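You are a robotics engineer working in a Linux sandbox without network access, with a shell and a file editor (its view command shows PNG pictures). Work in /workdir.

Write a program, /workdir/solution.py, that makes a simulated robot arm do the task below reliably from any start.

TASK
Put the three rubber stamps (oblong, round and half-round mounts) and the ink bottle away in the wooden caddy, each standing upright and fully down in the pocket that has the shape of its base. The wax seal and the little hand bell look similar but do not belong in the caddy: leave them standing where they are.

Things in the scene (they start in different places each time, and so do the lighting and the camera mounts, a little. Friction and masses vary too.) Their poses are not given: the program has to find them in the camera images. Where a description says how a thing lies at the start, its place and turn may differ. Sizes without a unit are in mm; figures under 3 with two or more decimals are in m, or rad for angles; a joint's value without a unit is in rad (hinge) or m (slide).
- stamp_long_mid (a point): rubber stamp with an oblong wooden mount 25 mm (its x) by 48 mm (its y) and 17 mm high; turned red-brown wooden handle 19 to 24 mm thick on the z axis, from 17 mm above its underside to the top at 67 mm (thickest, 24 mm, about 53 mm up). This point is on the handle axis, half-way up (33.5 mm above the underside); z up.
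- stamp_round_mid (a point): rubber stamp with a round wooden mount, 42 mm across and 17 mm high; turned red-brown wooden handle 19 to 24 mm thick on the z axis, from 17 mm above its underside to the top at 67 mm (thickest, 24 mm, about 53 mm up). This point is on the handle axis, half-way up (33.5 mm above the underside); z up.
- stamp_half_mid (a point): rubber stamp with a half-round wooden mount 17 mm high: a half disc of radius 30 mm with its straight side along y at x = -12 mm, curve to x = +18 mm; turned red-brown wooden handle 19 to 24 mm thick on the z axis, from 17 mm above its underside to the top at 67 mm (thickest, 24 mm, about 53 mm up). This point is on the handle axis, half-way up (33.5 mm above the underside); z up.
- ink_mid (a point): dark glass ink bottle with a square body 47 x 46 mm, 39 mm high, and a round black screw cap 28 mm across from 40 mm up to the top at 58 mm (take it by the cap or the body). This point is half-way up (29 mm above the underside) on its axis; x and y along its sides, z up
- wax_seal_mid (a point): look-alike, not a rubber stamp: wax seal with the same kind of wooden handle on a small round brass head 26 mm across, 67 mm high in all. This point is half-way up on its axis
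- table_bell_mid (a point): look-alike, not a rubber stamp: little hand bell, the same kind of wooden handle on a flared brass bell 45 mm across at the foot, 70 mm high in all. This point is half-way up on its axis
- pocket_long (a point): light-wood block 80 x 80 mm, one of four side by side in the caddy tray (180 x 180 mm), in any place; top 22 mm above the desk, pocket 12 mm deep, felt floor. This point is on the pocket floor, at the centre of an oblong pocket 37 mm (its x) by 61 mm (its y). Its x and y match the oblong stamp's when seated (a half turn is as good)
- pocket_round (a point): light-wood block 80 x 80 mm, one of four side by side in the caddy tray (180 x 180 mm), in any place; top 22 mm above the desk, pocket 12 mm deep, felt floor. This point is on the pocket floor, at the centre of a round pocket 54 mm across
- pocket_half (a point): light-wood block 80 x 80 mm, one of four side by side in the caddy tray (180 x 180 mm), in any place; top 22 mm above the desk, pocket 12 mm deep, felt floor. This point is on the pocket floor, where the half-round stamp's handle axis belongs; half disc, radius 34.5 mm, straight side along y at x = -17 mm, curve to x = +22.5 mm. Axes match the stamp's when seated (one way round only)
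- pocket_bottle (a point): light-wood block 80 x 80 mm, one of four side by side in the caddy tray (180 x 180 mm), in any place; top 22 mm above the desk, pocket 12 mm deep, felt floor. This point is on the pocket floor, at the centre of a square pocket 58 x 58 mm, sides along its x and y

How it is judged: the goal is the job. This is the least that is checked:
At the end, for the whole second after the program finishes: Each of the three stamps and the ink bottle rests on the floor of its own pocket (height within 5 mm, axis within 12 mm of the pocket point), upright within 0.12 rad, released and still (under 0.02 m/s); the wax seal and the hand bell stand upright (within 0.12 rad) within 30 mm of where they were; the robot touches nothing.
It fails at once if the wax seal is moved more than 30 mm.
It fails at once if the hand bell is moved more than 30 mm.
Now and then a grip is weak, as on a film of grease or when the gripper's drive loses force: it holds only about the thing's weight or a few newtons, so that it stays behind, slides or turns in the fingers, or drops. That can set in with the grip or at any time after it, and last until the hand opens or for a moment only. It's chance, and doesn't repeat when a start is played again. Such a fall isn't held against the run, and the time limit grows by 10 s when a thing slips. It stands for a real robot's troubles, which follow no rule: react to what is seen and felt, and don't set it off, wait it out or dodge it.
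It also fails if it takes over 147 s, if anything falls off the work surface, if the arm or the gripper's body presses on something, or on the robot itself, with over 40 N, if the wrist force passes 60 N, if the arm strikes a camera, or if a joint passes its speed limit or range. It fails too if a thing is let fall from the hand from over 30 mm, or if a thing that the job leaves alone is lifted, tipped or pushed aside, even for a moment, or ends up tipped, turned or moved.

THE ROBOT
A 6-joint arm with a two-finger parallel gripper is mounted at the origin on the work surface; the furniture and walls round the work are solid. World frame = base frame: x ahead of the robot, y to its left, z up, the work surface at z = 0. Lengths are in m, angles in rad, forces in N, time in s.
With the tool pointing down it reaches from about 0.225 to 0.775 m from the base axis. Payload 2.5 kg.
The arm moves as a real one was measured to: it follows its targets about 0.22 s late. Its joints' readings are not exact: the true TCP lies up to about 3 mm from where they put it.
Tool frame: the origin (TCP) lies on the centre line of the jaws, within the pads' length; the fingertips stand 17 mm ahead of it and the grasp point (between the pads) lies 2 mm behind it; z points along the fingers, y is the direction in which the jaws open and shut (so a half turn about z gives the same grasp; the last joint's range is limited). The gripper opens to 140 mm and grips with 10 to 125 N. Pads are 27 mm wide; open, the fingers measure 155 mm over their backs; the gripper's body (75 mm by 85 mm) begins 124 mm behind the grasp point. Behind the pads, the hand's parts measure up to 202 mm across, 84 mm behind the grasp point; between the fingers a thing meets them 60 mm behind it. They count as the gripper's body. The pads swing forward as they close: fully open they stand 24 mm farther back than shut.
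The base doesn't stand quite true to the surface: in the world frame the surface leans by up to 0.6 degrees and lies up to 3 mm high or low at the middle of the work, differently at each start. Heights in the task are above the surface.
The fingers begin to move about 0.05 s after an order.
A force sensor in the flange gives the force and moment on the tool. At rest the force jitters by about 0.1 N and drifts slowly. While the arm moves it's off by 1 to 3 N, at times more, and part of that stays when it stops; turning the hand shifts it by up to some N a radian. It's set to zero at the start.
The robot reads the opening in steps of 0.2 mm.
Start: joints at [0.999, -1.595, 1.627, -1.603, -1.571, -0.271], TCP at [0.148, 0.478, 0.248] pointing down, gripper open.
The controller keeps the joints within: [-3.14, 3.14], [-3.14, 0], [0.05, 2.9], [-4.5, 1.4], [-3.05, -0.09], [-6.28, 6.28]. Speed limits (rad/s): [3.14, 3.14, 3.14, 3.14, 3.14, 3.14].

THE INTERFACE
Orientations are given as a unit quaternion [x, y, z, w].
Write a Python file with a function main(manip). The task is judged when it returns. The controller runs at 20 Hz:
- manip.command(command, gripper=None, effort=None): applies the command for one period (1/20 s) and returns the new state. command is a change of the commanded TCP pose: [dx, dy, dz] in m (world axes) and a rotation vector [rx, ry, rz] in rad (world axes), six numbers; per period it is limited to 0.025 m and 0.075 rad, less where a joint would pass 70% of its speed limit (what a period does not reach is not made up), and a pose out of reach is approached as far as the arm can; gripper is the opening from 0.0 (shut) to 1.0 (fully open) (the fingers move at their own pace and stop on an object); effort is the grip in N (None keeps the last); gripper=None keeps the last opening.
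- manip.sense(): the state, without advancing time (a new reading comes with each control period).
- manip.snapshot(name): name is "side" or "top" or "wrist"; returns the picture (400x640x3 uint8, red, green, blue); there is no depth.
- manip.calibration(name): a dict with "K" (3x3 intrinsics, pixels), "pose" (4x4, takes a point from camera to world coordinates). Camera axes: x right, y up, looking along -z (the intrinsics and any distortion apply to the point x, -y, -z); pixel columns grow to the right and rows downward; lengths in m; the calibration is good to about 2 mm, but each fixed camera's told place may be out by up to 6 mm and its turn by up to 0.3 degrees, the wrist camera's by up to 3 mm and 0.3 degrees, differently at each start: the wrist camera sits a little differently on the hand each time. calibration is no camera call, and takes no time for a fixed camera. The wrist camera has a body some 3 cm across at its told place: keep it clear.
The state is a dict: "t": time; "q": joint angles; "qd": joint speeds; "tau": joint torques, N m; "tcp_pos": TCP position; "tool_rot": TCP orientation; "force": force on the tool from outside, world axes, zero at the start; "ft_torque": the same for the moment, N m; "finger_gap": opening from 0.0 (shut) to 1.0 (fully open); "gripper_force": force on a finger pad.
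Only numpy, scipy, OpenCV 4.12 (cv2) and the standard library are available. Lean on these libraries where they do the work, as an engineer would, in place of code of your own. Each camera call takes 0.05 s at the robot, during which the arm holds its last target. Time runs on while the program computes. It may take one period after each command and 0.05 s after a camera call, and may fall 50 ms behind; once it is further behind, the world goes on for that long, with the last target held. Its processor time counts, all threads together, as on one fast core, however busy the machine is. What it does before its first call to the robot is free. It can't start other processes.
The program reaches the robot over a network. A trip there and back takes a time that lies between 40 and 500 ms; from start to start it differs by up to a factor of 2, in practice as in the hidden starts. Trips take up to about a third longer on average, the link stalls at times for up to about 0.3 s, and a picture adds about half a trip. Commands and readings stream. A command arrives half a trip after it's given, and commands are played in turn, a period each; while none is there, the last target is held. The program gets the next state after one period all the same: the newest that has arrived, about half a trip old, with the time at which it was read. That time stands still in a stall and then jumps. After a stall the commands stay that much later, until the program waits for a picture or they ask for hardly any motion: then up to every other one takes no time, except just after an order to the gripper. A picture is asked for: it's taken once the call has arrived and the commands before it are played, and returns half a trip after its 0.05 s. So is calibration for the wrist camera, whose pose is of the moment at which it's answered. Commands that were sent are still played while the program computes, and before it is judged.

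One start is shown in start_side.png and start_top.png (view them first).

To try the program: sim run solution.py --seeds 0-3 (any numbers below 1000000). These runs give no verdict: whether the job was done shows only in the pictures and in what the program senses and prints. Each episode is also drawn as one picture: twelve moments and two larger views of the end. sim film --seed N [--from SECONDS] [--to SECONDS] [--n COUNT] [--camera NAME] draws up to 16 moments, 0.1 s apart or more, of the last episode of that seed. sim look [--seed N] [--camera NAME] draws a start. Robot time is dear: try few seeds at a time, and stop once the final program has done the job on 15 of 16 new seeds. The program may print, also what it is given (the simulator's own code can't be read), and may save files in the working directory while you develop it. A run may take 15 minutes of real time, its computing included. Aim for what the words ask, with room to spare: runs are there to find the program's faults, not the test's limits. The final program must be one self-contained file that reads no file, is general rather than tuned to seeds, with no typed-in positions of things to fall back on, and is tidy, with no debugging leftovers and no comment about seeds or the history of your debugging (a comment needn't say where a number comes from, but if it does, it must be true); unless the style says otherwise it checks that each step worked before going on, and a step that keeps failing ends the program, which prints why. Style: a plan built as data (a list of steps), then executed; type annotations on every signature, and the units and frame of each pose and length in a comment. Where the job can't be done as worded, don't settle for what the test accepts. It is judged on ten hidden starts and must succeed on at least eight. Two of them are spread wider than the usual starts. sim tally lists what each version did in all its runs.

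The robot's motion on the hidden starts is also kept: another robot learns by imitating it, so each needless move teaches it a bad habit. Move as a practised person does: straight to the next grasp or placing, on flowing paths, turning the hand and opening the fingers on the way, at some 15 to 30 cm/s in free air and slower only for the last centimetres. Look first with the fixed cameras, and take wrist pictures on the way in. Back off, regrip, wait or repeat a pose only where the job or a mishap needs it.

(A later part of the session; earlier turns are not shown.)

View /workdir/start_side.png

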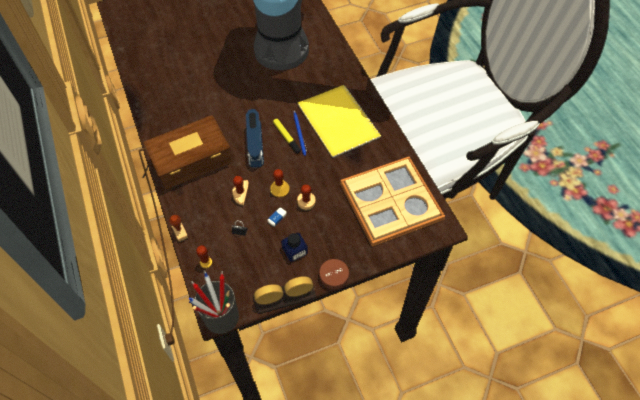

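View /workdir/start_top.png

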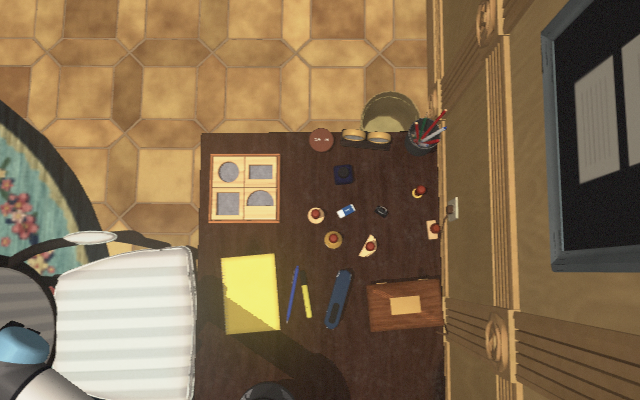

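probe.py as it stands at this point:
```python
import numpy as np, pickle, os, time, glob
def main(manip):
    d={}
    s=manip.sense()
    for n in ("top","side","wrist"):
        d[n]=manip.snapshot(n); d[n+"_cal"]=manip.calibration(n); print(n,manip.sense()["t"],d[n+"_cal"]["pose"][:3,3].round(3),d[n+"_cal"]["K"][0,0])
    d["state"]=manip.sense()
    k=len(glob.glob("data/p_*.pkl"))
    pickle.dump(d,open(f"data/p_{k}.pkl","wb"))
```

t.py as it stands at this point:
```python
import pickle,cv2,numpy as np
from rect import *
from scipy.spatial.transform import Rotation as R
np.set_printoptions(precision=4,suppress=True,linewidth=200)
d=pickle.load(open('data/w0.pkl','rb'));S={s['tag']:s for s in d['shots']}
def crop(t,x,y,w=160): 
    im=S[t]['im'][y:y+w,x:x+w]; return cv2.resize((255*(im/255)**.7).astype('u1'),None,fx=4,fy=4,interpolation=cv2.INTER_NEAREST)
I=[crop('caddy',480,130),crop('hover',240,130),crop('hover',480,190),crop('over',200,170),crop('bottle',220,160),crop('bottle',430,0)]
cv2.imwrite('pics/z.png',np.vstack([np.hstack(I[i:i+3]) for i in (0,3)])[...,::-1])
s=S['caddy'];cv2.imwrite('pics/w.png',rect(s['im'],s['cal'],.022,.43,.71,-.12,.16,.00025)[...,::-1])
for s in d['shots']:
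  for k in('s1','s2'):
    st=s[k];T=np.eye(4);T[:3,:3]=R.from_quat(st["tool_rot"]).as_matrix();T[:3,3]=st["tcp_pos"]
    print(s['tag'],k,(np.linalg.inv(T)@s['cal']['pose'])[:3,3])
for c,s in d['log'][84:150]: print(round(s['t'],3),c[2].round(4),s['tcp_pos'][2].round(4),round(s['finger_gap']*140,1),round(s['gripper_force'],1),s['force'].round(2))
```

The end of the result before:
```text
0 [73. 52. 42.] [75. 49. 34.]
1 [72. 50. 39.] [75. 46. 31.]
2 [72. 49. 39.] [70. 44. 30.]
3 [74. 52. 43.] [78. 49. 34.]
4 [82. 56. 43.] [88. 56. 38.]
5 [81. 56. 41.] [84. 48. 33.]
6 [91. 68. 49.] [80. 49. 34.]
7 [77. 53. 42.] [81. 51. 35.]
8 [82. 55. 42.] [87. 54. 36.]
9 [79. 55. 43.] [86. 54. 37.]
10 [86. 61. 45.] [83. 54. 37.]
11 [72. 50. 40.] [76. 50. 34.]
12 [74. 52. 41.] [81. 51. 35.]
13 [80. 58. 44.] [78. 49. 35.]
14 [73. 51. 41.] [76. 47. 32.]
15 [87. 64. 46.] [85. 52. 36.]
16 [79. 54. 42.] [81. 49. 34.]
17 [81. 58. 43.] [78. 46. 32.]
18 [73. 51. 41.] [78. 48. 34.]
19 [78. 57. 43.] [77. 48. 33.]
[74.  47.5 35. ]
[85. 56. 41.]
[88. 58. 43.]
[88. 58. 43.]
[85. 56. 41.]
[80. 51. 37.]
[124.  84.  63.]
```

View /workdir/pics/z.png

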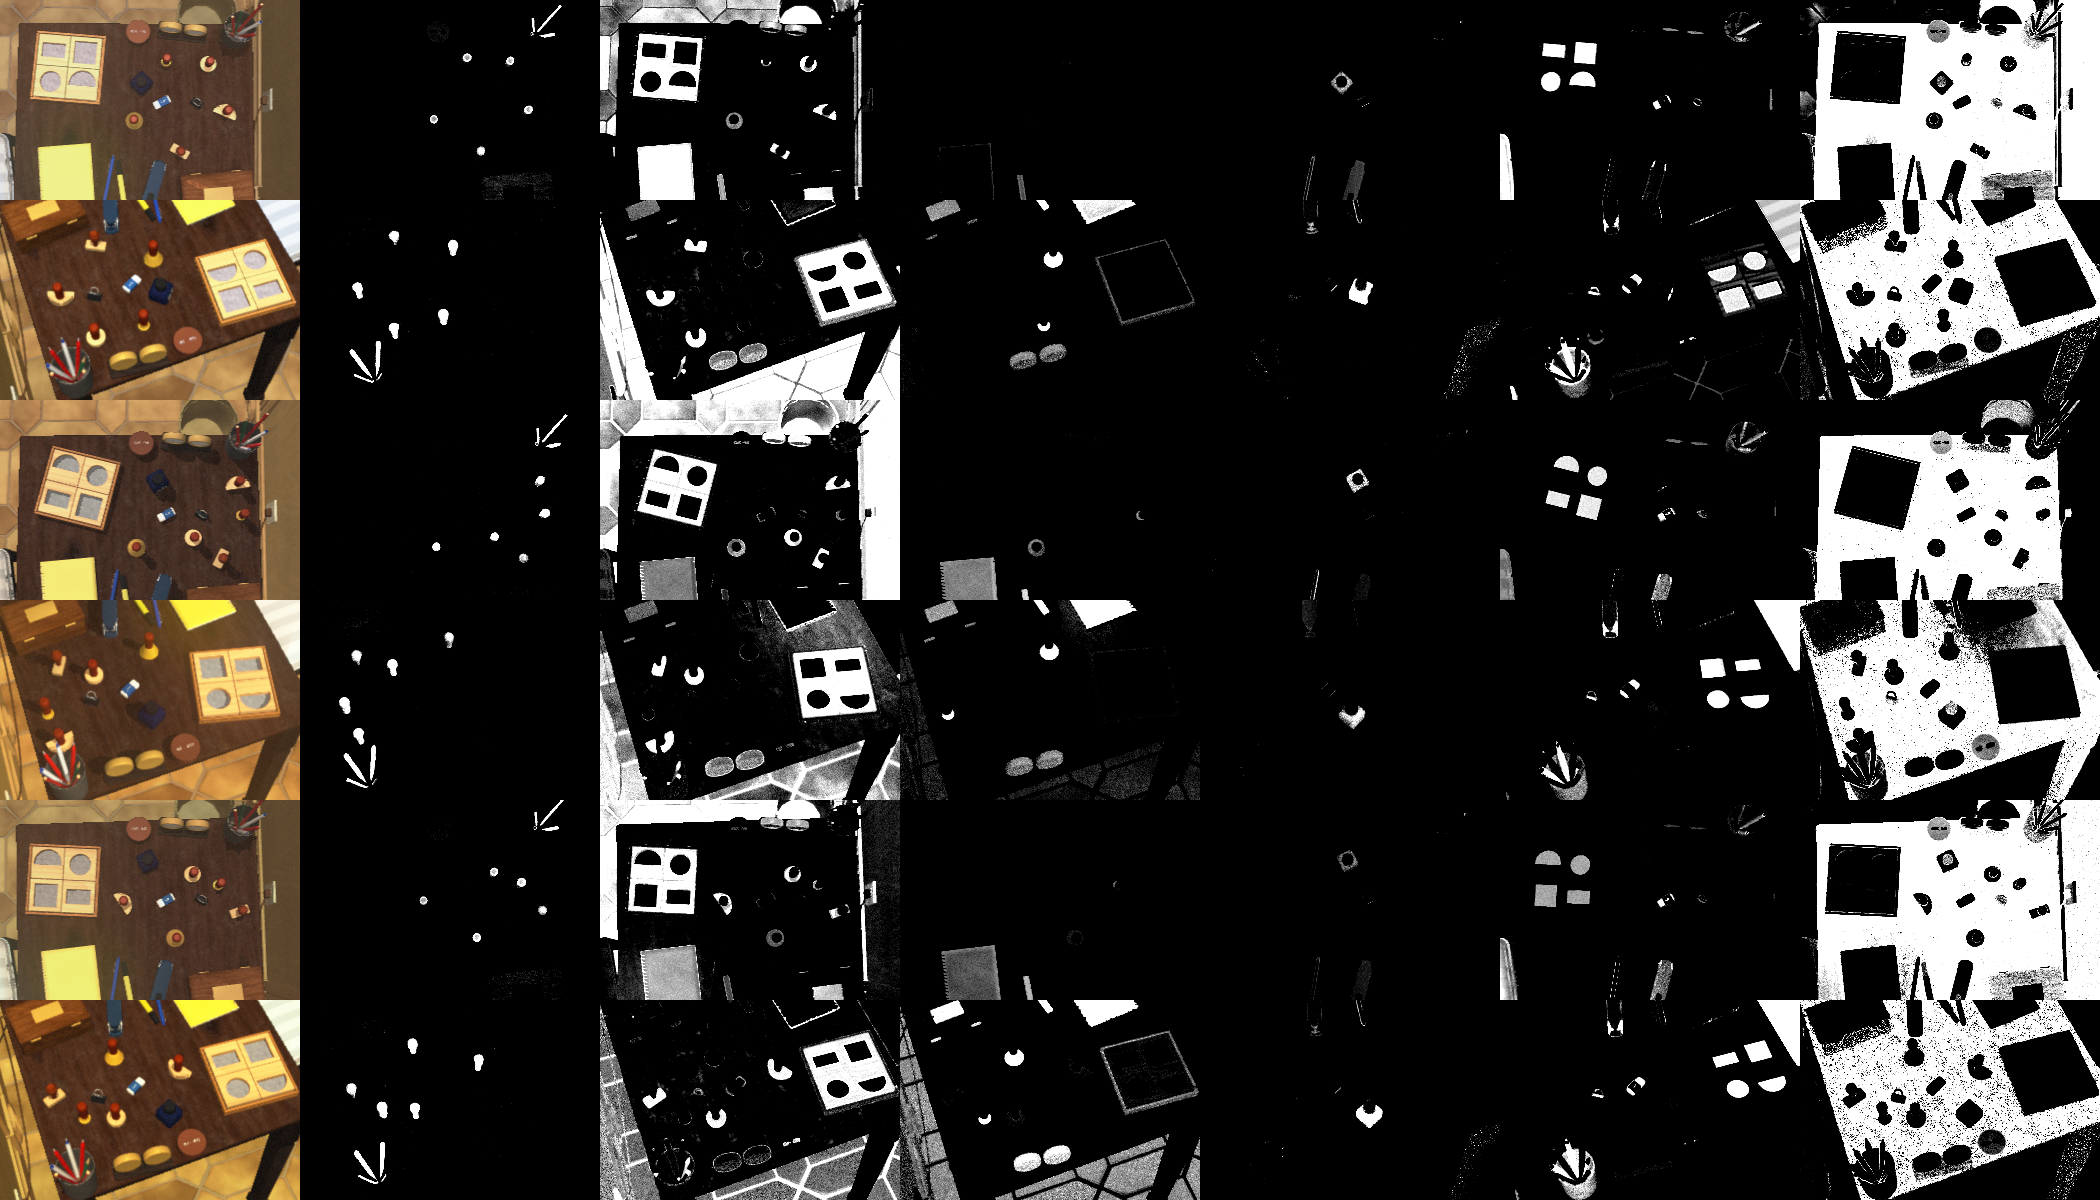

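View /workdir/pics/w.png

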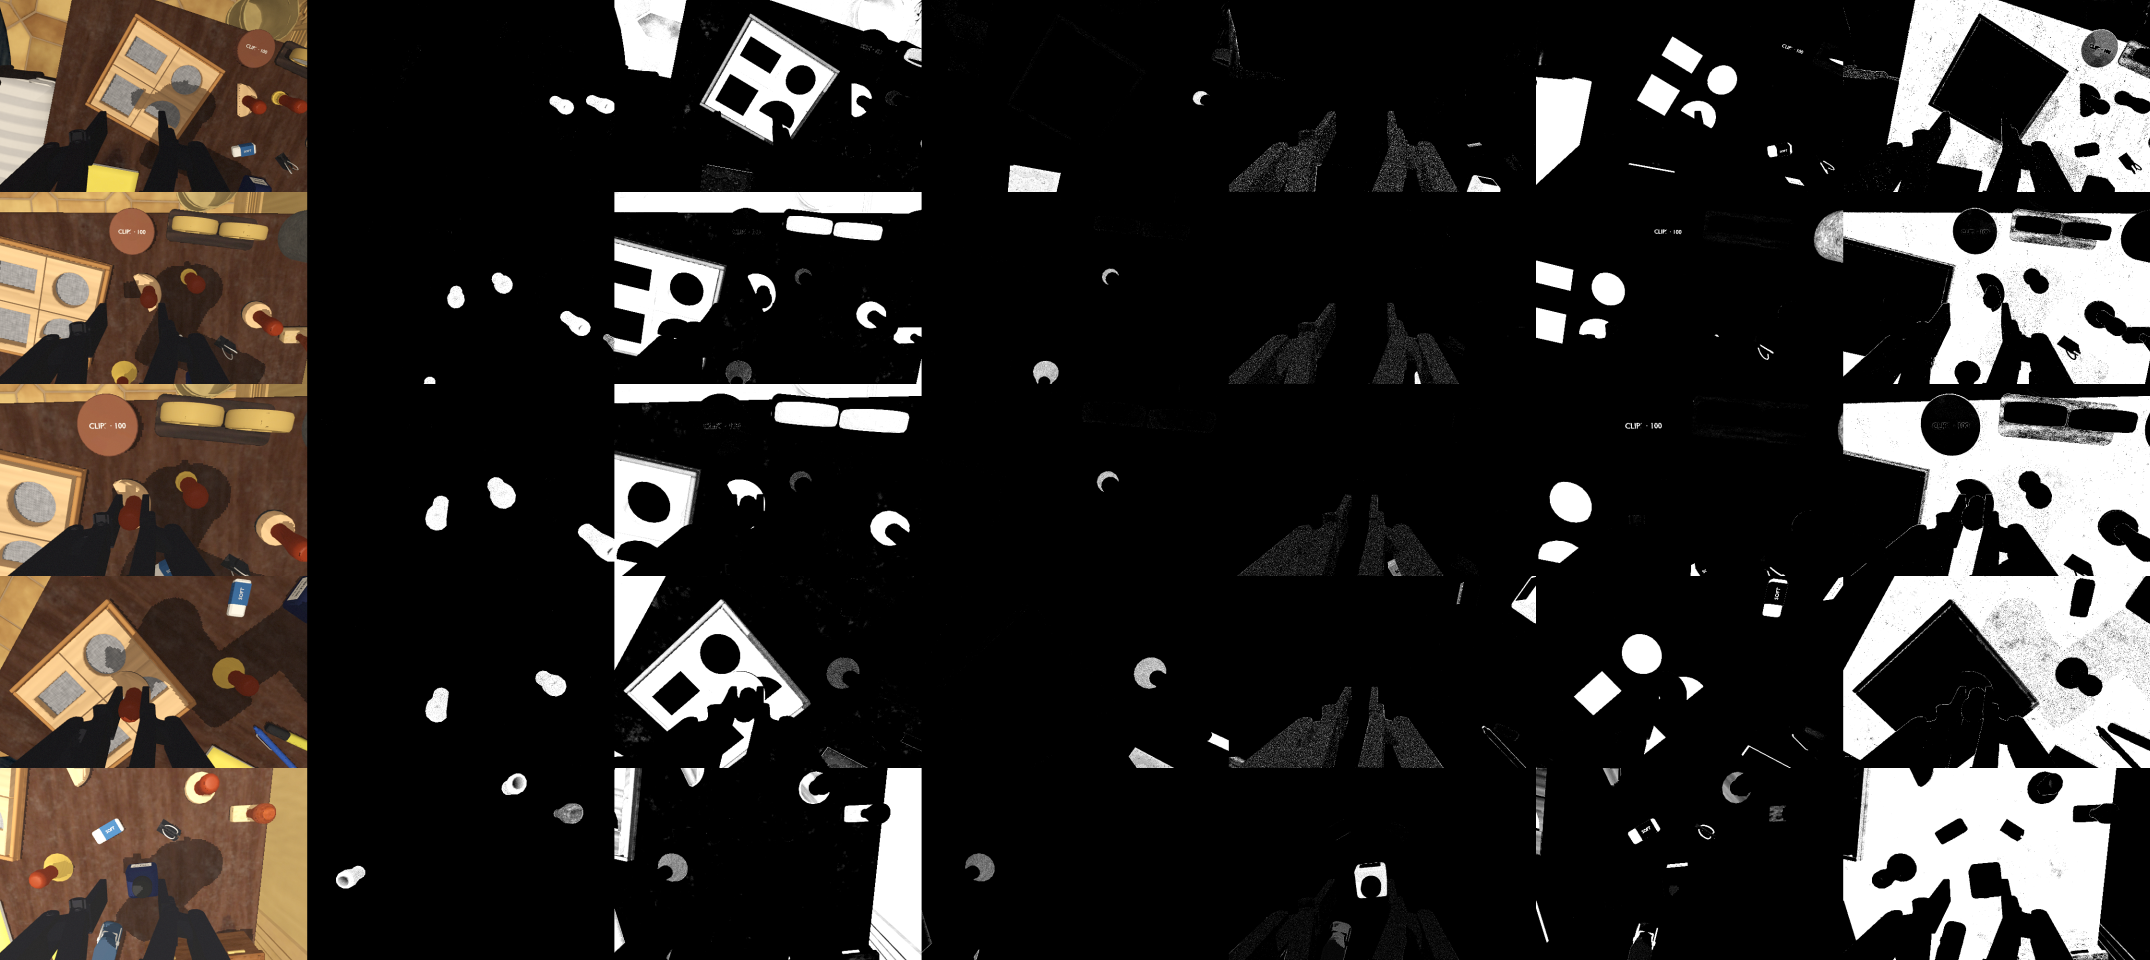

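```bash
cd /workdir; cat > part1.py <<'E'
"""Put three rubber stamps and an ink bottle away in their pockets in a wooden caddy.

The fixed cameras give a first map of the desk. From it a plan is built as a list of steps.
Every step checks its result; one that fails has steps put in front of the plan to mend it.

Units: m, rad, s and N; px where said. A Frame is a 4x4 matrix and, unless said otherwise,
takes a point from the named thing to the world (= robot base) frame. A thing's own frame has
its origin at the centre of its underside and z up its axis. A HandPose is (x, y, z, yaw, pitch,
roll) of the TCP in the world frame; all angles zero is fingers down, wrist camera towards +x.
"""
from __future__ import annotations

from collections import Counter
from collections.abc import Callable, Iterable, Sequence
from dataclasses import dataclass, field
from typing import Any

import cv2
import numpy as np
from scipy import ndimage
from scipy.optimize import least_squares, linear_sum_assignment
from scipy.spatial.transform import Rotation

Array = np.ndarray
Frame = np.ndarray
HandPose = np.ndarray
State = dict[str, Any]


class StepFailed(Exception):
    """A step did not have the result it was meant to have."""


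# ---------------------------------------------------------------------------------- geometry

def frame(position: Sequence[float] = (0, 0, 0), yaw: float = 0, pitch: float = 0,
          roll: float = 0) -> Frame:
    """Frame at position (m), turned by yaw about z, then pitch about y, roll about x (rad)."""
    result = np.eye(4)
    result[:3, :3] = Rotation.from_euler("ZYX", (yaw, pitch, roll)).as_matrix()
    result[:3, 3] = position
    return result


def moved(pose: Frame, points: Array) -> Array:
    """Points (m) of the frame `pose`, expressed in its parent frame."""
    return np.asarray(points) @ pose[:3, :3].T + pose[:3, 3]


def shifted(pose: Frame, offset: Sequence[float]) -> Frame:
    """The pose moved by offset (m, parent frame)."""
    result = pose.copy()
    result[:3, 3] += offset
    return result


def yaw_of(pose: Frame) -> float:
    """Heading (rad) of the pose's x axis."""
    return float(np.arctan2(pose[1, 0], pose[0, 0]))


def tilt_of(pose: Frame) -> float:
    """Angle (rad) between the pose's z axis and the vertical."""
    return float(np.arccos(np.clip(pose[2, 2], -1, 1)))


def wrap(angle: Array | float, period: float = 2 * np.pi) -> Array | float:
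    """The equivalent angle (rad) nearest to zero."""
    return (angle + period / 2) % period - period / 2


def ramp(value: Array, zero: float, one: float) -> Array:
    """Soft threshold: 0 at `zero`, 1 at `one`."""
    return np.clip((value - zero) / (one - zero), 0, 1)


def tool_frame(hand: HandPose) -> Frame:
    """Tool frame of a hand pose."""
    return frame(hand[:3], hand[3], hand[4], hand[5] + np.pi)


def hand_pose(tool: Frame, near_yaw: float) -> HandPose:
    """Hand pose of a tool frame, its yaw within half a turn of near_yaw (rad)."""
    yaw, pitch, roll = Rotation.from_matrix(tool[:3, :3] * (1, -1, -1)).as_euler("ZYX")
    return np.array([*tool[:3, 3], near_yaw + wrap(yaw - near_yaw), pitch, roll])


# ------------------------------------------------------------------------------------ shapes

@dataclass(frozen=True, eq=False)
class Part:
    """A convex piece of one colour. Later parts of a shape hide earlier ones."""
    colour: str
    points: Array  # corners, m, in the shape's frame
    sunk: float = 0.0  # m; if set, the points outline the floor of a recess this deep


Shape = Sequence[Part]


def circle(radius: float) -> Array:
    """Outline (m) of a disc about the origin."""
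    angles = np.linspace(0, 2 * np.pi, 24, endpoint=False)
    return radius * np.c_[np.cos(angles), np.sin(angles)]


def oblong(size_x: float, size_y: float, corner: float = 0.0) -> Array:
    """Outline (m) of a rectangle about the origin, with corners of the given radius."""
    rim = circle(1.0) @ frame(yaw=np.pi / 24)[:2, :2] if corner else np.array(
        [(1, 1), (-1, 1), (-1, -1), (1, -1)])
    return rim * corner + np.sign(rim) * (size_x / 2 - corner, size_y / 2 - corner)


def half_disc(radius: float, centre_x: float, side_x: float) -> Array:
    """Outline (m) of a disc about (centre_x, 0), cut off along y at side_x."""
    end = np.arccos((side_x - centre_x) / radius)
    angles = np.linspace(-end, end, 19)
    return np.c_[centre_x + radius * np.cos(angles), radius * np.sin(angles)]


def prism(outline: Array, *heights: float) -> Array:
    """Corners (m) of an outline repeated at the given heights."""
    return np.vstack([np.c_[outline, np.full(len(outline), z)] for z in heights])


def turned(*profile: tuple[float, float]) -> Array:
    """Corners (m) of a body of revolution given as (height, radius) pairs."""
    return np.vstack([prism(circle(radius), z) for z, radius in profile])


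@dataclass(frozen=True, eq=False)
class Kind:
    """What a thing looks like, how it is held and where it belongs. Lengths: m, its own frame."""
    name: str
    shape: Shape
    marker: str  # the colour by which it is spotted
    symmetry: float  # rad; the smallest turn about z that leaves it the same, 0 if round
    pocket: Array | None = None  # outline of its pocket about the pocket point
    pocket_x: float = 0.0  # pocket point from the centre of the block
    grip: tuple[float, float] = (0.053, 0.024)  # TCP height and width gripped, standing
    side_grip: tuple[float, float] = (0.050, 0.024)  # the same when it has fallen over

    @property
    def points(self) -> Array:
        """All corners (m, own frame)."""
        return np.vstack([part.points for part in self.shape])

    @property
    def spot(self) -> Array:
        """Middle (m, own frame) of the patch of marker colour."""
        return np.array([0, 0, 0.047 if self.marker == "red" else 0.025])

    def turns(self, step: float) -> Array:
        """Turns about z (rad), `step` apart, that cover all its distinct looks."""
        return np.arange(0, max(self.symmetry, step) - 1e-6, step)


SHAFT = Part("red", turned((0.017, 0.0098), (0.040, 0.0095)))
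THIN_SHAFT = Part("red", turned((0.017, 0.0060), (0.030, 0.0055), (0.042, 0.0085)))
KNOB = Part("red", turned((0.040, 0.0095), (0.048, 0.0115), (0.054, 0.012), (0.061, 0.0112),
                          (0.067, 0.007)))
RUBBER = 0.003  # m, the dark layer under a stamp's mount
MOUNT_TOP = 0.017  # m

KINDS = (
    Kind("oblong stamp", (Part("pale", prism(oblong(0.025, 0.048, 0.002), RUBBER, MOUNT_TOP)),
                          THIN_SHAFT, KNOB), "red", np.pi, oblong(0.037, 0.061)),
    Kind("round stamp", (Part("pale", prism(circle(0.021), RUBBER, MOUNT_TOP)), SHAFT, KNOB),
         "red", 0.0, circle(0.027)),
    Kind("half-round stamp", (Part("pale", prism(half_disc(0.030, -0.012, -0.012), RUBBER,
                                                 MOUNT_TOP)), SHAFT, KNOB),
         "red", 2 * np.pi, half_disc(0.0345, -0.012, -0.017), pocket_x=0.012),
    Kind("ink bottle", (Part("blue", prism(oblong(0.047, 0.046, 0.006), 0.001, 0.036)),
                        Part("black", turned((0.040, 0.014), (0.058, 0.014)))),
         "blue", np.pi / 2, oblong(0.058, 0.058), grip=(0.062, 0.028), side_grip=(0.024, 0.047)),
    Kind("wax seal", (Part("brass", turned((0, 0.013), (0.008, 0.013), (0.017, 0.010))),
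                      SHAFT, KNOB), "red", 0.0),
    Kind("hand bell", (Part("brass", turned((0, 0.0225), (0.003, 0.0225), (0.025, 0.010))),
                       Part("red", KNOB.points + (0, 0, 0.003))), "red", 0.0),
)

POCKET_FLOOR = 0.010  # m above the desk
POCKET_DEPTH = 0.012  # m
BLOCK_PITCH = 0.082  # m between the centres of neighbouring blocks
TRAY = Part("tray", prism(oblong(0.180, 0.180), 0.0, 0.022))  # caddy frame: centre of underside

JAW_SPAN = 0.140  # m, fully open
FINGERTIP = 0.017  # m ahead of the TCP


def finger(gap: float, side: int) -> Shape:
    """One finger (side +1 or -1 along y) at a jaw gap (m), in the tool frame."""
    def piece(*sections: tuple[float, float, float, float]) -> Part:
        return Part("black", np.array([(x, side * y, z) for z, half, inner, outer in sections
                                       for x in (-half, half) for y in (inner, outer)]))
    pad = gap / 2
    return (piece((FINGERTIP, 0.0135, pad, pad + 0.008), (-0.048, 0.0135, pad, pad + 0.016)),
            piece((-0.030, 0.015, pad + 0.004, pad + 0.026), (-0.060, 0.019, pad, pad + 0.045),
                  (-0.130, 0.019, 0.008, 0.066)))


# ------------------------------------------------------------------------------------ vision

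class View:
    """One picture with its camera model, split into soft colour layers."""

    def __init__(self, image: Array, intrinsics: Array, camera: Frame) -> None:
        self.intrinsics = np.asarray(intrinsics)  # px
        self.camera = np.asarray(camera) * (1, -1, -1, 1)  # x right, y down, looking along z
        self.from_world = np.linalg.inv(self.camera)
        self.blind = np.zeros(image.shape[:2], np.uint8)  # 1 where something is in the way
        self.layers: dict[str, Array] = {}
        # Colours are taken relative to the brown desk, which cancels exposure and tint.
        samples = image[::5, ::5].reshape(-1, 3).astype(np.float32)
        r, g, b = samples.T
        brown = (g > 0.52 * r) & (g < 0.78 * r) & (b > 0.65 * g) & (b < g) & (r < 170)
        desk = np.median(samples[brown] if brown.any() else samples, axis=0)
        self.rgb = [(channel.astype(np.float32) + 4) / float(level + 4)
                    for channel, level in zip(cv2.split(image), desk)]

    def layer(self, colour: str) -> Array:
        """For each pixel, from 0 to 1, how much it is of the colour."""
        if colour not in self.layers:
            r, g, b = self.rgb
            rules: dict[str, Callable[[], Array]] = {
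                "red": lambda: ramp(r / g, 1.15, 1.5) * ramp(r, 0.55, 0.85),
                "pale": lambda: ramp(g, 1.2, 1.9) * ramp(r / g, 1.1, 0.95) * ramp(b / g, 1.3, 1.15),
                "brass": lambda: self.layer("pale"),
                "tray": lambda: ramp(g, 1.1, 1.8) * ramp(b / g, 1.0, 0.85),
                "felt": lambda: ramp(b / g, 1.05, 1.25) * ramp(b / g, 1.8, 1.55) * ramp(g, 0.7, 1.1),
                "blue": lambda: ramp(b / g, 1.35, 1.9) * ramp(g, 1.3, 1.0),
                "black": lambda: ramp(b / r, 1.2, 1.5) * ramp(b / g, 1.9, 1.5) * ramp(g, 1.2, 0.9),
                "desk": lambda: (ramp(abs(r / g - 1), 0.25, 0.15) * ramp(abs(b / g - 1), 0.3, 0.2)
                                 * ramp(g, 1.7, 1.4)),
            }
            self.layers[colour] = rules[colour]()
        return self.layers[colour]

    def project(self, points: Array) -> Array:
        """Pixels of world points (m)."""
        rays = moved(self.from_world, points) @ self.intrinsics.T
        return rays[..., :2] / np.maximum(rays[..., 2:], 0.01)

    def point_at(self, pixel: Array, height: float) -> Array:
        """World point (m) seen at a pixel, given its height."""
        ray = self.camera[:3, :3] @ np.linalg.solve(self.intrinsics, (*pixel, 1.0))
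        return self.camera[:3, 3] + ray * (height - self.camera[2, 3]) / ray[2]

    def scale(self, point: Array) -> float:
        """Pixels per metre at a world point (m)."""
        return float(self.intrinsics[0, 0] / max(moved(self.from_world, point)[2], 0.01))

    def silhouette(self, shape: Shape, pose: Frame, margin: int) -> Array:
        """Mask of the shape at the pose, grown by margin (px)."""
        mask = np.zeros_like(self.blind)
        for part in shape:
            hull = cv2.convexHull(np.rint(self.project(moved(pose, part.points))).astype(np.int32))
            cv2.fillConvexPoly(mask, hull, 1)
        return cv2.dilate(mask, np.ones((2 * margin + 1,) * 2, np.uint8))

    def blobs(self, colour: str, height: float, areas: tuple[float, float]) -> list[Array]:
        """Centres (px) of the patches of a colour whose area (m^2, at a height in m) fits."""
        mask = (cv2.GaussianBlur(self.layer(colour), (3, 3), 0) > 0.3) & (self.blind == 0)
        _, _, stats, centres = cv2.connectedComponentsWithStats(mask.astype(np.uint8))
        found = []
        for area, centre in zip(stats[1:, cv2.CC_STAT_AREA], centres[1:]):
            if area > 12:
                point = self.point_at(centre, height)
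                if areas[0] < area / self.scale(point) ** 2 < areas[1] and reachable(point):
                    found.append(centre)
        return found


def reachable(point: Array) -> bool:
    """Whether a world point (m) is ahead of the robot and about within its reach."""
    return bool(point[0] > 0 and 0.2 < np.hypot(*point[:2]) < 0.8)


def sample(layer: Array, pixels: Array, border: float = 0.0) -> Array:
    """Values of a layer at an N x M x 2 array of pixels."""
    return cv2.remap(layer, pixels.astype(np.float32), None, cv2.INTER_LINEAR, borderValue=border)


@dataclass
class Edge:
    """Points along the visible outline of one part."""
    colour: str
    points: Array  # m, world frame
    pixels: Array
    normals: Array  # unit, outward, in the picture


def outline(view: View, shape: Shape, pose: Frame, spacing: float = 3.0) -> list[Edge]:
    """Where the parts' borders should show in the view, as points `spacing` (px) apart."""
    edges, hulls = [], []
    for part in shape:
        corners = moved(pose, part.points)
        if part.sunk:  # only the floor that shows through the recess's mouth
            eye = view.camera[:3, 3]
            floor = corners[:, 2].mean()
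            mouth = eye + (corners - eye + (0, 0, part.sunk)) * (
                (eye[2] - floor) / (eye[2] - floor - part.sunk))
            _, seen = cv2.intersectConvexConvex(*(np.float32(1000 * c[:, :2])
                                                  for c in (corners, mouth)))
            if seen is not None:
                corners = prism(seen[:, 0] / 1000, floor)
        pixels = view.project(corners)
        order = cv2.convexHull(np.float32(pixels), returnPoints=False)[:, 0]
        after = np.roll(order, -1)
        sides = pixels[after] - pixels[order]
        lengths = np.hypot(*sides.T) + 1e-9
        normals = sides[:, ::-1] * (1, -1) / lengths[:, None]
        ends = np.cumsum(lengths)
        along = np.arange(spacing / 2, ends[-1], spacing)
        k = np.searchsorted(ends, along)
        back = ((ends[k] - along) / lengths[k])[:, None]
        points = corners[order[k]] * back + corners[after[k]] * (1 - back)
        edges.append(Edge(part.colour, points, view.project(points), normals[k]))
        hulls.append((normals, np.sum(normals * pixels[order], axis=1)))
    for i, edge in enumerate(edges):
        shown = np.ones(len(edge.points), bool)
        for j, (normals, offsets) in enumerate(hulls):
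            if j > i or (j < i and shape[j].colour == edge.colour):
                shown &= (edge.pixels @ normals.T - offsets).max(axis=1) > (1.0 if j > i else 0.0)
        edges[i] = Edge(edge.colour, edge.points[shown], edge.pixels[shown], edge.normals[shown])
    return [edge for edge in edges if len(edge.points)]


def agreement(view: View, edges: Sequence[Edge], shifts: Array) -> Array:
    """For each shift (px), up to 1, how well the edges have their colour inside, not outside."""
    total, count = np.zeros(len(shifts)), np.zeros(len(shifts))
    for edge in edges:
        pixels = edge.pixels[:, None] + shifts
        across = edge.normals[:, None] * max(1.2, 0.0016 * view.scale(edge.points[0]))
        layer = view.layer(edge.colour)
        shown = sample(view.blind, pixels, border=1) == 0
        total += np.sum(shown * (sample(layer, pixels - across) - sample(layer, pixels + across)),
                        axis=0)
        count += shown.sum(axis=0)
    return total / np.maximum(count, 0.4 * sum(len(edge.points) for edge in edges) + 1)


@dataclass
class Match:
    """A pose of a shape, and how well it agrees with a picture (up to 1)."""
    pose: Frame
    score: float


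def search(view: View, shape: Shape, guesses: Iterable[Frame], radius: float) -> Match:
    """The best of the guesses, each tried at level offsets of up to radius (m)."""
    best = Match(np.eye(4), -np.inf)
    for pose in guesses:
        origin = pose[:3, 3]
        scale = view.scale(origin)
        step = max(1.0, 0.0015 * scale)
        line = step * np.arange(-round(radius * scale / step), round(radius * scale / step) + 1)
        shifts = np.stack(np.meshgrid(line, line), axis=-1).reshape(-1, 2)
        scores = agreement(view, outline(view, shape, pose, 2 * step), shifts)
        if scores.max() > best.score:
            place = view.point_at(view.project(origin) + shifts[scores.argmax()], origin[2])
            best = Match(shifted(pose, place - origin), float(scores.max()))
    return best


def refine(view: View, shape: Shape, pose: Frame, spread: Sequence[float],
           axes: Frame | None = None) -> Match:
    """Fit the shape's outline to the colour borders near it.

    spread: how far the pose is expected to be off along (m) and about (rad) the x, y and z of
    `axes`, which by default are the world's, through the shape's origin.
    """
    axes = frame(pose[:3, 3]) if axes is None else axes
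    from_axes = np.linalg.inv(axes)
    free = np.flatnonzero(spread)

    def motion(amounts: Array) -> Frame:
        twist = np.zeros(6)
        twist[free] = amounts * np.take(spread, free)
        change = np.eye(4)
        change[:3, :3], change[:3, 3] = cv2.Rodrigues(twist[3:])[0], twist[:3]
        return axes @ change @ from_axes

    amounts = np.zeros(len(free))
    for span in (0.005, 0.003, 0.002):  # m, how far a border is looked for
        change = motion(amounts)
        half = max(2.5, span * view.scale(pose[:3, 3]))
        offsets = np.arange(-half, half + 0.1, 0.5)
        rows = [np.empty((0, 7))]
        for edge in outline(view, shape, change @ pose):
            lines = edge.pixels[:, None] + offsets[:, None] * edge.normals[:, None]
            fall = -ndimage.gaussian_filter1d(sample(view.layer(edge.colour), lines), 1.5,
                                              order=1, mode="nearest")
            peak = fall.argmax(axis=1)
            near = np.clip(fall, 0, None) * (abs(np.arange(len(offsets)) - peak[:, None]) <= 3)
            border = near @ offsets / (near.sum(axis=1) + 1e-9)
            clear = (near.sum(axis=1) > 0.2) & (sample(view.blind, lines, 1)[:, len(offsets) // 2] == 0)
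            rows.append(np.c_[moved(np.linalg.inv(change), edge.points),
                              edge.pixels + border[:, None] * edge.normals, edge.normals][clear])
        points, borders, normals = np.hsplit(np.vstack(rows), (3, 5))

        def misfit(trial: Array) -> Array:
            off = np.sum((view.project(moved(motion(trial), points)) - borders) * normals, axis=1)
            return np.r_[0.5 * np.sign(off) * np.sqrt(np.log1p(off ** 2)), trial]  # Cauchy loss

        amounts = least_squares(misfit, amounts, method="lm", ftol=1e-3).x
    pose = motion(amounts) @ pose
    return Match(pose, float(agreement(view, outline(view, shape, pose), np.zeros((1, 2)))[0]))


def aimed(view: View, pixel: Array, pose: Frame, spot: Array) -> Frame:
    """The pose moved, level, so that its point `spot` (m, own frame) shows at the pixel."""
    point = moved(pose, spot)
    return shifted(pose, view.point_at(pixel, point[2]) - point)


# ------------------------------------------------------------------------------------- scene

ON_DESK = (0.01, 0.01, 0, 0, 0, 0.2)  # spread of a first guess for something standing level


@dataclass(eq=False)
class Thing:
    """One of the things on the desk, as last seen."""
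    kind: Kind
    pose: Frame


@dataclass
class Caddy:
    """The tray and its four blocks."""
    pose: Frame
    seats: dict[Kind, Frame]  # each pocket point in the caddy's frame

    @property
    def shape(self) -> Shape:
        """The felt floors and the tray's outside."""
        return [*(Part("felt", moved(seat, prism(kind.pocket, 0)), POCKET_DEPTH)
                  for kind, seat in self.seats.items()), TRAY][::-1]

    def seat(self, kind: Kind) -> Frame:
        """World pose of a thing of this kind sitting in its pocket."""
        return self.pose @ self.seats[kind]


def assign(names: Sequence[str], scores: Array, least: float) -> Array:
    """For each name (row) its own candidate (column), so that the scores add up best."""
    if scores.shape[1] < len(names):
        raise StepFailed(f"too few candidates in sight for: {', '.join(names)}")
    rows, columns = linear_sum_assignment(scores, maximize=True)
    for name, score in zip(names, scores[rows, columns]):
        if score < least:
            raise StepFailed(f"nothing in sight looks like the {name}")
    return columns


def find_caddy(view: View) -> Caddy:
    """Find the four pockets by their felt, and fit the caddy to them."""
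    kinds = [kind for kind in KINDS if kind.pocket is not None]
    patches = view.blobs("felt", POCKET_FLOOR, (0.0008, 0.005))
    matches = []
    for kind in kinds:
        floor = Part("felt", prism(kind.pocket, 0), POCKET_DEPTH)
        turns = [frame((0, 0, POCKET_FLOOR), yaw) for yaw in kind.turns(np.pi / 12)]
        matches.append([search(view, [floor], [aimed(view, patch, turn, np.zeros(3))
                                               for turn in turns], 0.008) for patch in patches])
    picks = assign([f"pocket for the {kind.name}" for kind in kinds],
                   np.array([[match.score for match in row] for row in matches]), 0.25)
    pockets = [row[pick].pose for row, pick in zip(matches, picks)]
    blocks = np.array([moved(pocket, (-kind.pocket_x, 0, 0)) for kind, pocket in zip(kinds, pockets)])
    centre = blocks.mean(axis=0)
    diagonals = (blocks - centre) @ (1, 1j, 0)
    pose = frame((*centre[:2], 0), np.angle(-np.sum(diagonals ** 4)) / 4)
    seats = {}
    for kind, pocket, block in zip(kinds, pockets, blocks):
        cell = np.sign(moved(np.linalg.inv(pose), block)[:2]) * BLOCK_PITCH / 2
        quarters = round((yaw_of(pocket) - yaw_of(pose)) / (np.pi / 2))
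        seats[kind] = frame((*cell, POCKET_FLOOR), quarters * np.pi / 2) @ frame((kind.pocket_x, 0, 0))
    caddy = Caddy(pose, seats)
    match = refine(view, caddy.shape, pose, ON_DESK)
    if match.score < 0.3:
        raise StepFailed("the pockets in sight do not make up the caddy")
    return Caddy(match.pose, seats)


MARKER_AREA = {"red": (0.00015, 0.0016), "blue": (0.0004, 0.005)}  # m^2


def find_things(view: View) -> list[Thing]:
    """Find the six standing things, telling those with the same handle apart by their bases."""
    things = []
    for marker, areas in MARKER_AREA.items():
        kinds = [kind for kind in KINDS if kind.marker == marker]
        patches = view.blobs(marker, kinds[0].spot[2], areas)
        matches = [[refine(view, kind.shape, search(
            view, kind.shape, [aimed(view, patch, frame(yaw=yaw), kind.spot)
                               for yaw in kind.turns(np.pi / 12)], 0.008).pose, ON_DESK)
                    for patch in patches] for kind in kinds]
        scores = np.array([[match.score + tint_bonus(view, kind, match.pose) for match in row]
                           for kind, row in zip(kinds, matches)])
        picks = assign([kind.name for kind in kinds], scores, 0.1)
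        things += [Thing(kind, row[pick].pose) for kind, row, pick in zip(kinds, matches, picks)]
    return things


def tint_bonus(view: View, kind: Kind, pose: Frame) -> float:
    """Score for the tint of the base: brass reflects less blue than wood."""
    weights = view.silhouette(kind.shape[:1], pose, 0) * view.layer("pale")
    if kind.marker != "red" or weights.sum() < 3:
        return 0.0
    blueness = float(np.vdot(weights, view.rgb[2]) / np.vdot(weights, view.rgb[1])) - 0.75
    return float(np.clip(-blueness if kind.shape[0].colour == "brass" else blueness, -0.15, 0.15))
E
cat > dev.py <<'E'
import numpy as np,cv2,pickle,time
cv2.setNumThreads(1)
np.set_printoptions(precision=4,suppress=True,linewidth=200)
def draw(S,im,view,items,centre,w,f):
    x0,y0=int(centre[0]-w[0]/2),int(centre[1]-w[1]/2)
    pad=cv2.copyMakeBorder(im,400,400,400,400,cv2.BORDER_CONSTANT)
    x0=int(np.clip(x0,-300,600));y0=int(np.clip(y0,-300,400))
    c=cv2.resize((255*(pad[y0+400:y0+400+w[1],x0+400:x0+400+w[0]]/255)**.8).astype('u1'),None,fx=f,fy=f,interpolation=cv2.INTER_CUBIC)
    for sh,p in items:
        for e in S.outline(view,sh,p,2):
            b=S.sample(view.blind,e.pixels[:,None],1)[:,0]
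            for u,bb in zip(e.pixels,b): cv2.circle(c,tuple(np.rint((u-(x0,y0)+.5)*f-.5).astype(int).tolist()),1 if f>2 else 0,(255,0,255) if bb else (0,255,0),-1)
    return c
def grid(I,n,name):
    I=list(I)
    while len(I)%n: I.append(I[0]*0)
    cv2.imwrite(name,np.vstack([np.hstack(I[i:i+n]) for i in range(0,len(I),n)])[...,::-1])
E
cat > t.py <<'E'
from dev import *
import part1 as S
oa=S.assign
def a(names,sc,least):
    c=oa(names,sc,least); best=sc[range(len(c)),c]; m=9
    for i in range(len(c)):
        s=sc.copy(); s[i,c[i]]=-9
        r,cc=S.linear_sum_assignment(s,maximize=True); m=min(m,best.sum()-s[r,cc].sum())
    print('  ',sc.shape,best.round(2),'margin',round(m,2),end=''); return c
S.assign=a
I=[]
for k in range(20):
    d=pickle.load(open(f"data/p_{k}.pkl","rb")); t=time.process_time()
    v=S.View(d['top'],d['top_cal']['K'],d['top_cal']['pose'])
    c=S.find_caddy(v);T=S.find_things(v);print(' ',k,round(time.process_time()-t,2))
    if k in (0,5,6,11,13,14,15,17): I.append(draw(S,d['top'],v,[(c.shape,c.pose)]+[(t.kind.shape,t.pose) for t in T],v.project(np.array([.52,-.12,0])),(250,140),4))
grid(I,2,'pics/z.png')
E
python3 t.py
```

View /workdir/pics/z.png

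```text
   (4, 7) [0.56 0.59 0.6  0.58] margin 0.36   (5, 9) [0.98 1.01 0.98 0.97 1.02] margin 0.44   (1, 1) [0.72] margin 9  0 0.48
   (4, 8) [0.32 0.37 0.38 0.34] margin 0.05   (5, 7) [0.91 0.93 1.02 1.02 0.96] margin 0.37   (1, 1) [0.63] margin 9  1 0.39
   (4, 5) [0.76 0.8  0.8  0.71] margin 0.51   (5, 7) [0.96 0.96 0.98 0.99 0.97] margin 0.39   (1, 1) [0.68] margin 9  2 0.37
   (4, 9) [0.41 0.43 0.43 0.41] margin 0.21   (5, 9) [0.94 1.   1.02 0.9  1.03] margin 0.44   (1, 1) [0.71] margin 9  3 0.5
   (4, 5) [0.89 0.92 0.91 0.91] margin 0.54   (5, 7) [1.04 1.09 1.04 0.9  1.03] margin 0.48   (1, 3) [0.74] margin 0.58  4 0.38
   (4, 5) [0.77 0.95 0.82 0.75] margin 0.41   (5, 7) [1.03 1.03 1.12 0.94 0.97] margin 0.57   (1, 3) [0.84] margin 0.66  5 0.39
   (4, 6) [0.89 0.97 0.95 0.93] margin 0.54   (5, 13) [0.99 1.03 0.96 0.73 0.71] margin 0.29   (1, 3) [0.45] margin 0.24  6 0.65
   (4, 5) [0.59 0.76 0.64 0.57] margin 0.29   (5, 7) [0.95 1.01 1.04 1.02 1.05] margin 0.46   (1, 1) [0.71] margin 9  7 0.37
   (4, 5) [0.54 0.68 0.63 0.55] margin 0.3   (5, 7) [0.97 1.05 1.01 0.92 1.06] margin 0.43   (1, 3) [0.77] margin 0.67  8 0.38
   (4, 4) [0.47 0.57 0.52 0.44] margin 0.27   (5, 7) [1.   0.97 1.04 0.91 1.  ] margin 0.47   (1, 1) [0.86] margin 9  9 0.36
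   (4, 5) [0.86 0.98 0.92 0.85] margin 0.58   (5, 9) [0.96 0.97 1.06 0.96 0.87] margin 0.5   (1, 1) [0.26] margin 9  10 0.46
   (4, 5) [0.59 0.61 0.62 0.6 ] margin 0.33   (5, 7) [1.   1.05 0.97 0.99 1.02] margin 0.44   (1, 1) [0.68] margin 9  11 0.37
   (4, 5) [0.66 0.72 0.67 0.61] margin 0.37   (5, 7) [0.98 1.03 1.01 1.02 1.  ] margin 0.4   (1, 1) [0.74] margin 9  12 0.36
   (4, 5) [0.79 0.96 0.86 0.74] margin 0.47   (5, 9) [0.88 1.08 1.03 0.86 0.92] margin 0.46   (1, 1) [0.3] margin 9  13 0.47
   (4, 10) [0.61 0.7  0.7  0.63] margin 0.36   (5, 9) [0.93 1.03 1.04 1.03 1.02] margin 0.47   (1, 1) [0.69] margin 9  14 0.5
   (4, 5) [0.95 0.98 0.97 0.97] margin 0.59   (5, 7) [0.96 1.08 1.03 0.87 0.71] margin 0.5   (1, 2) [0.62] margin 0.57  15 0.37
   (4, 5) [0.64 0.67 0.61 0.61] margin 0.34   (5, 7) [0.92 0.97 0.96 0.93 1.05] margin 0.35   (1, 4) [0.8] margin 0.66  16 0.4
   (4, 5) [0.7  0.78 0.77 0.7 ] margin 0.45   (5, 7) [0.92 0.99 1.02 0.83 0.81] margin 0.44   (1, 1) [0.22] margin 9  17 0.36
   (4, 11) [0.69 0.74 0.73 0.67] margin 0.4   (5, 9) [0.93 0.98 1.02 1.04 1.04] margin 0.38   (1, 1) [0.55] margin 9  18 0.51
   (4, 5) [0.87 0.93 0.9  0.88] margin 0.52   (5, 7) [0.93 1.09 1.04 0.95 0.87] margin 0.43   (1, 1) [0.29] margin 9  19 0.36
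```

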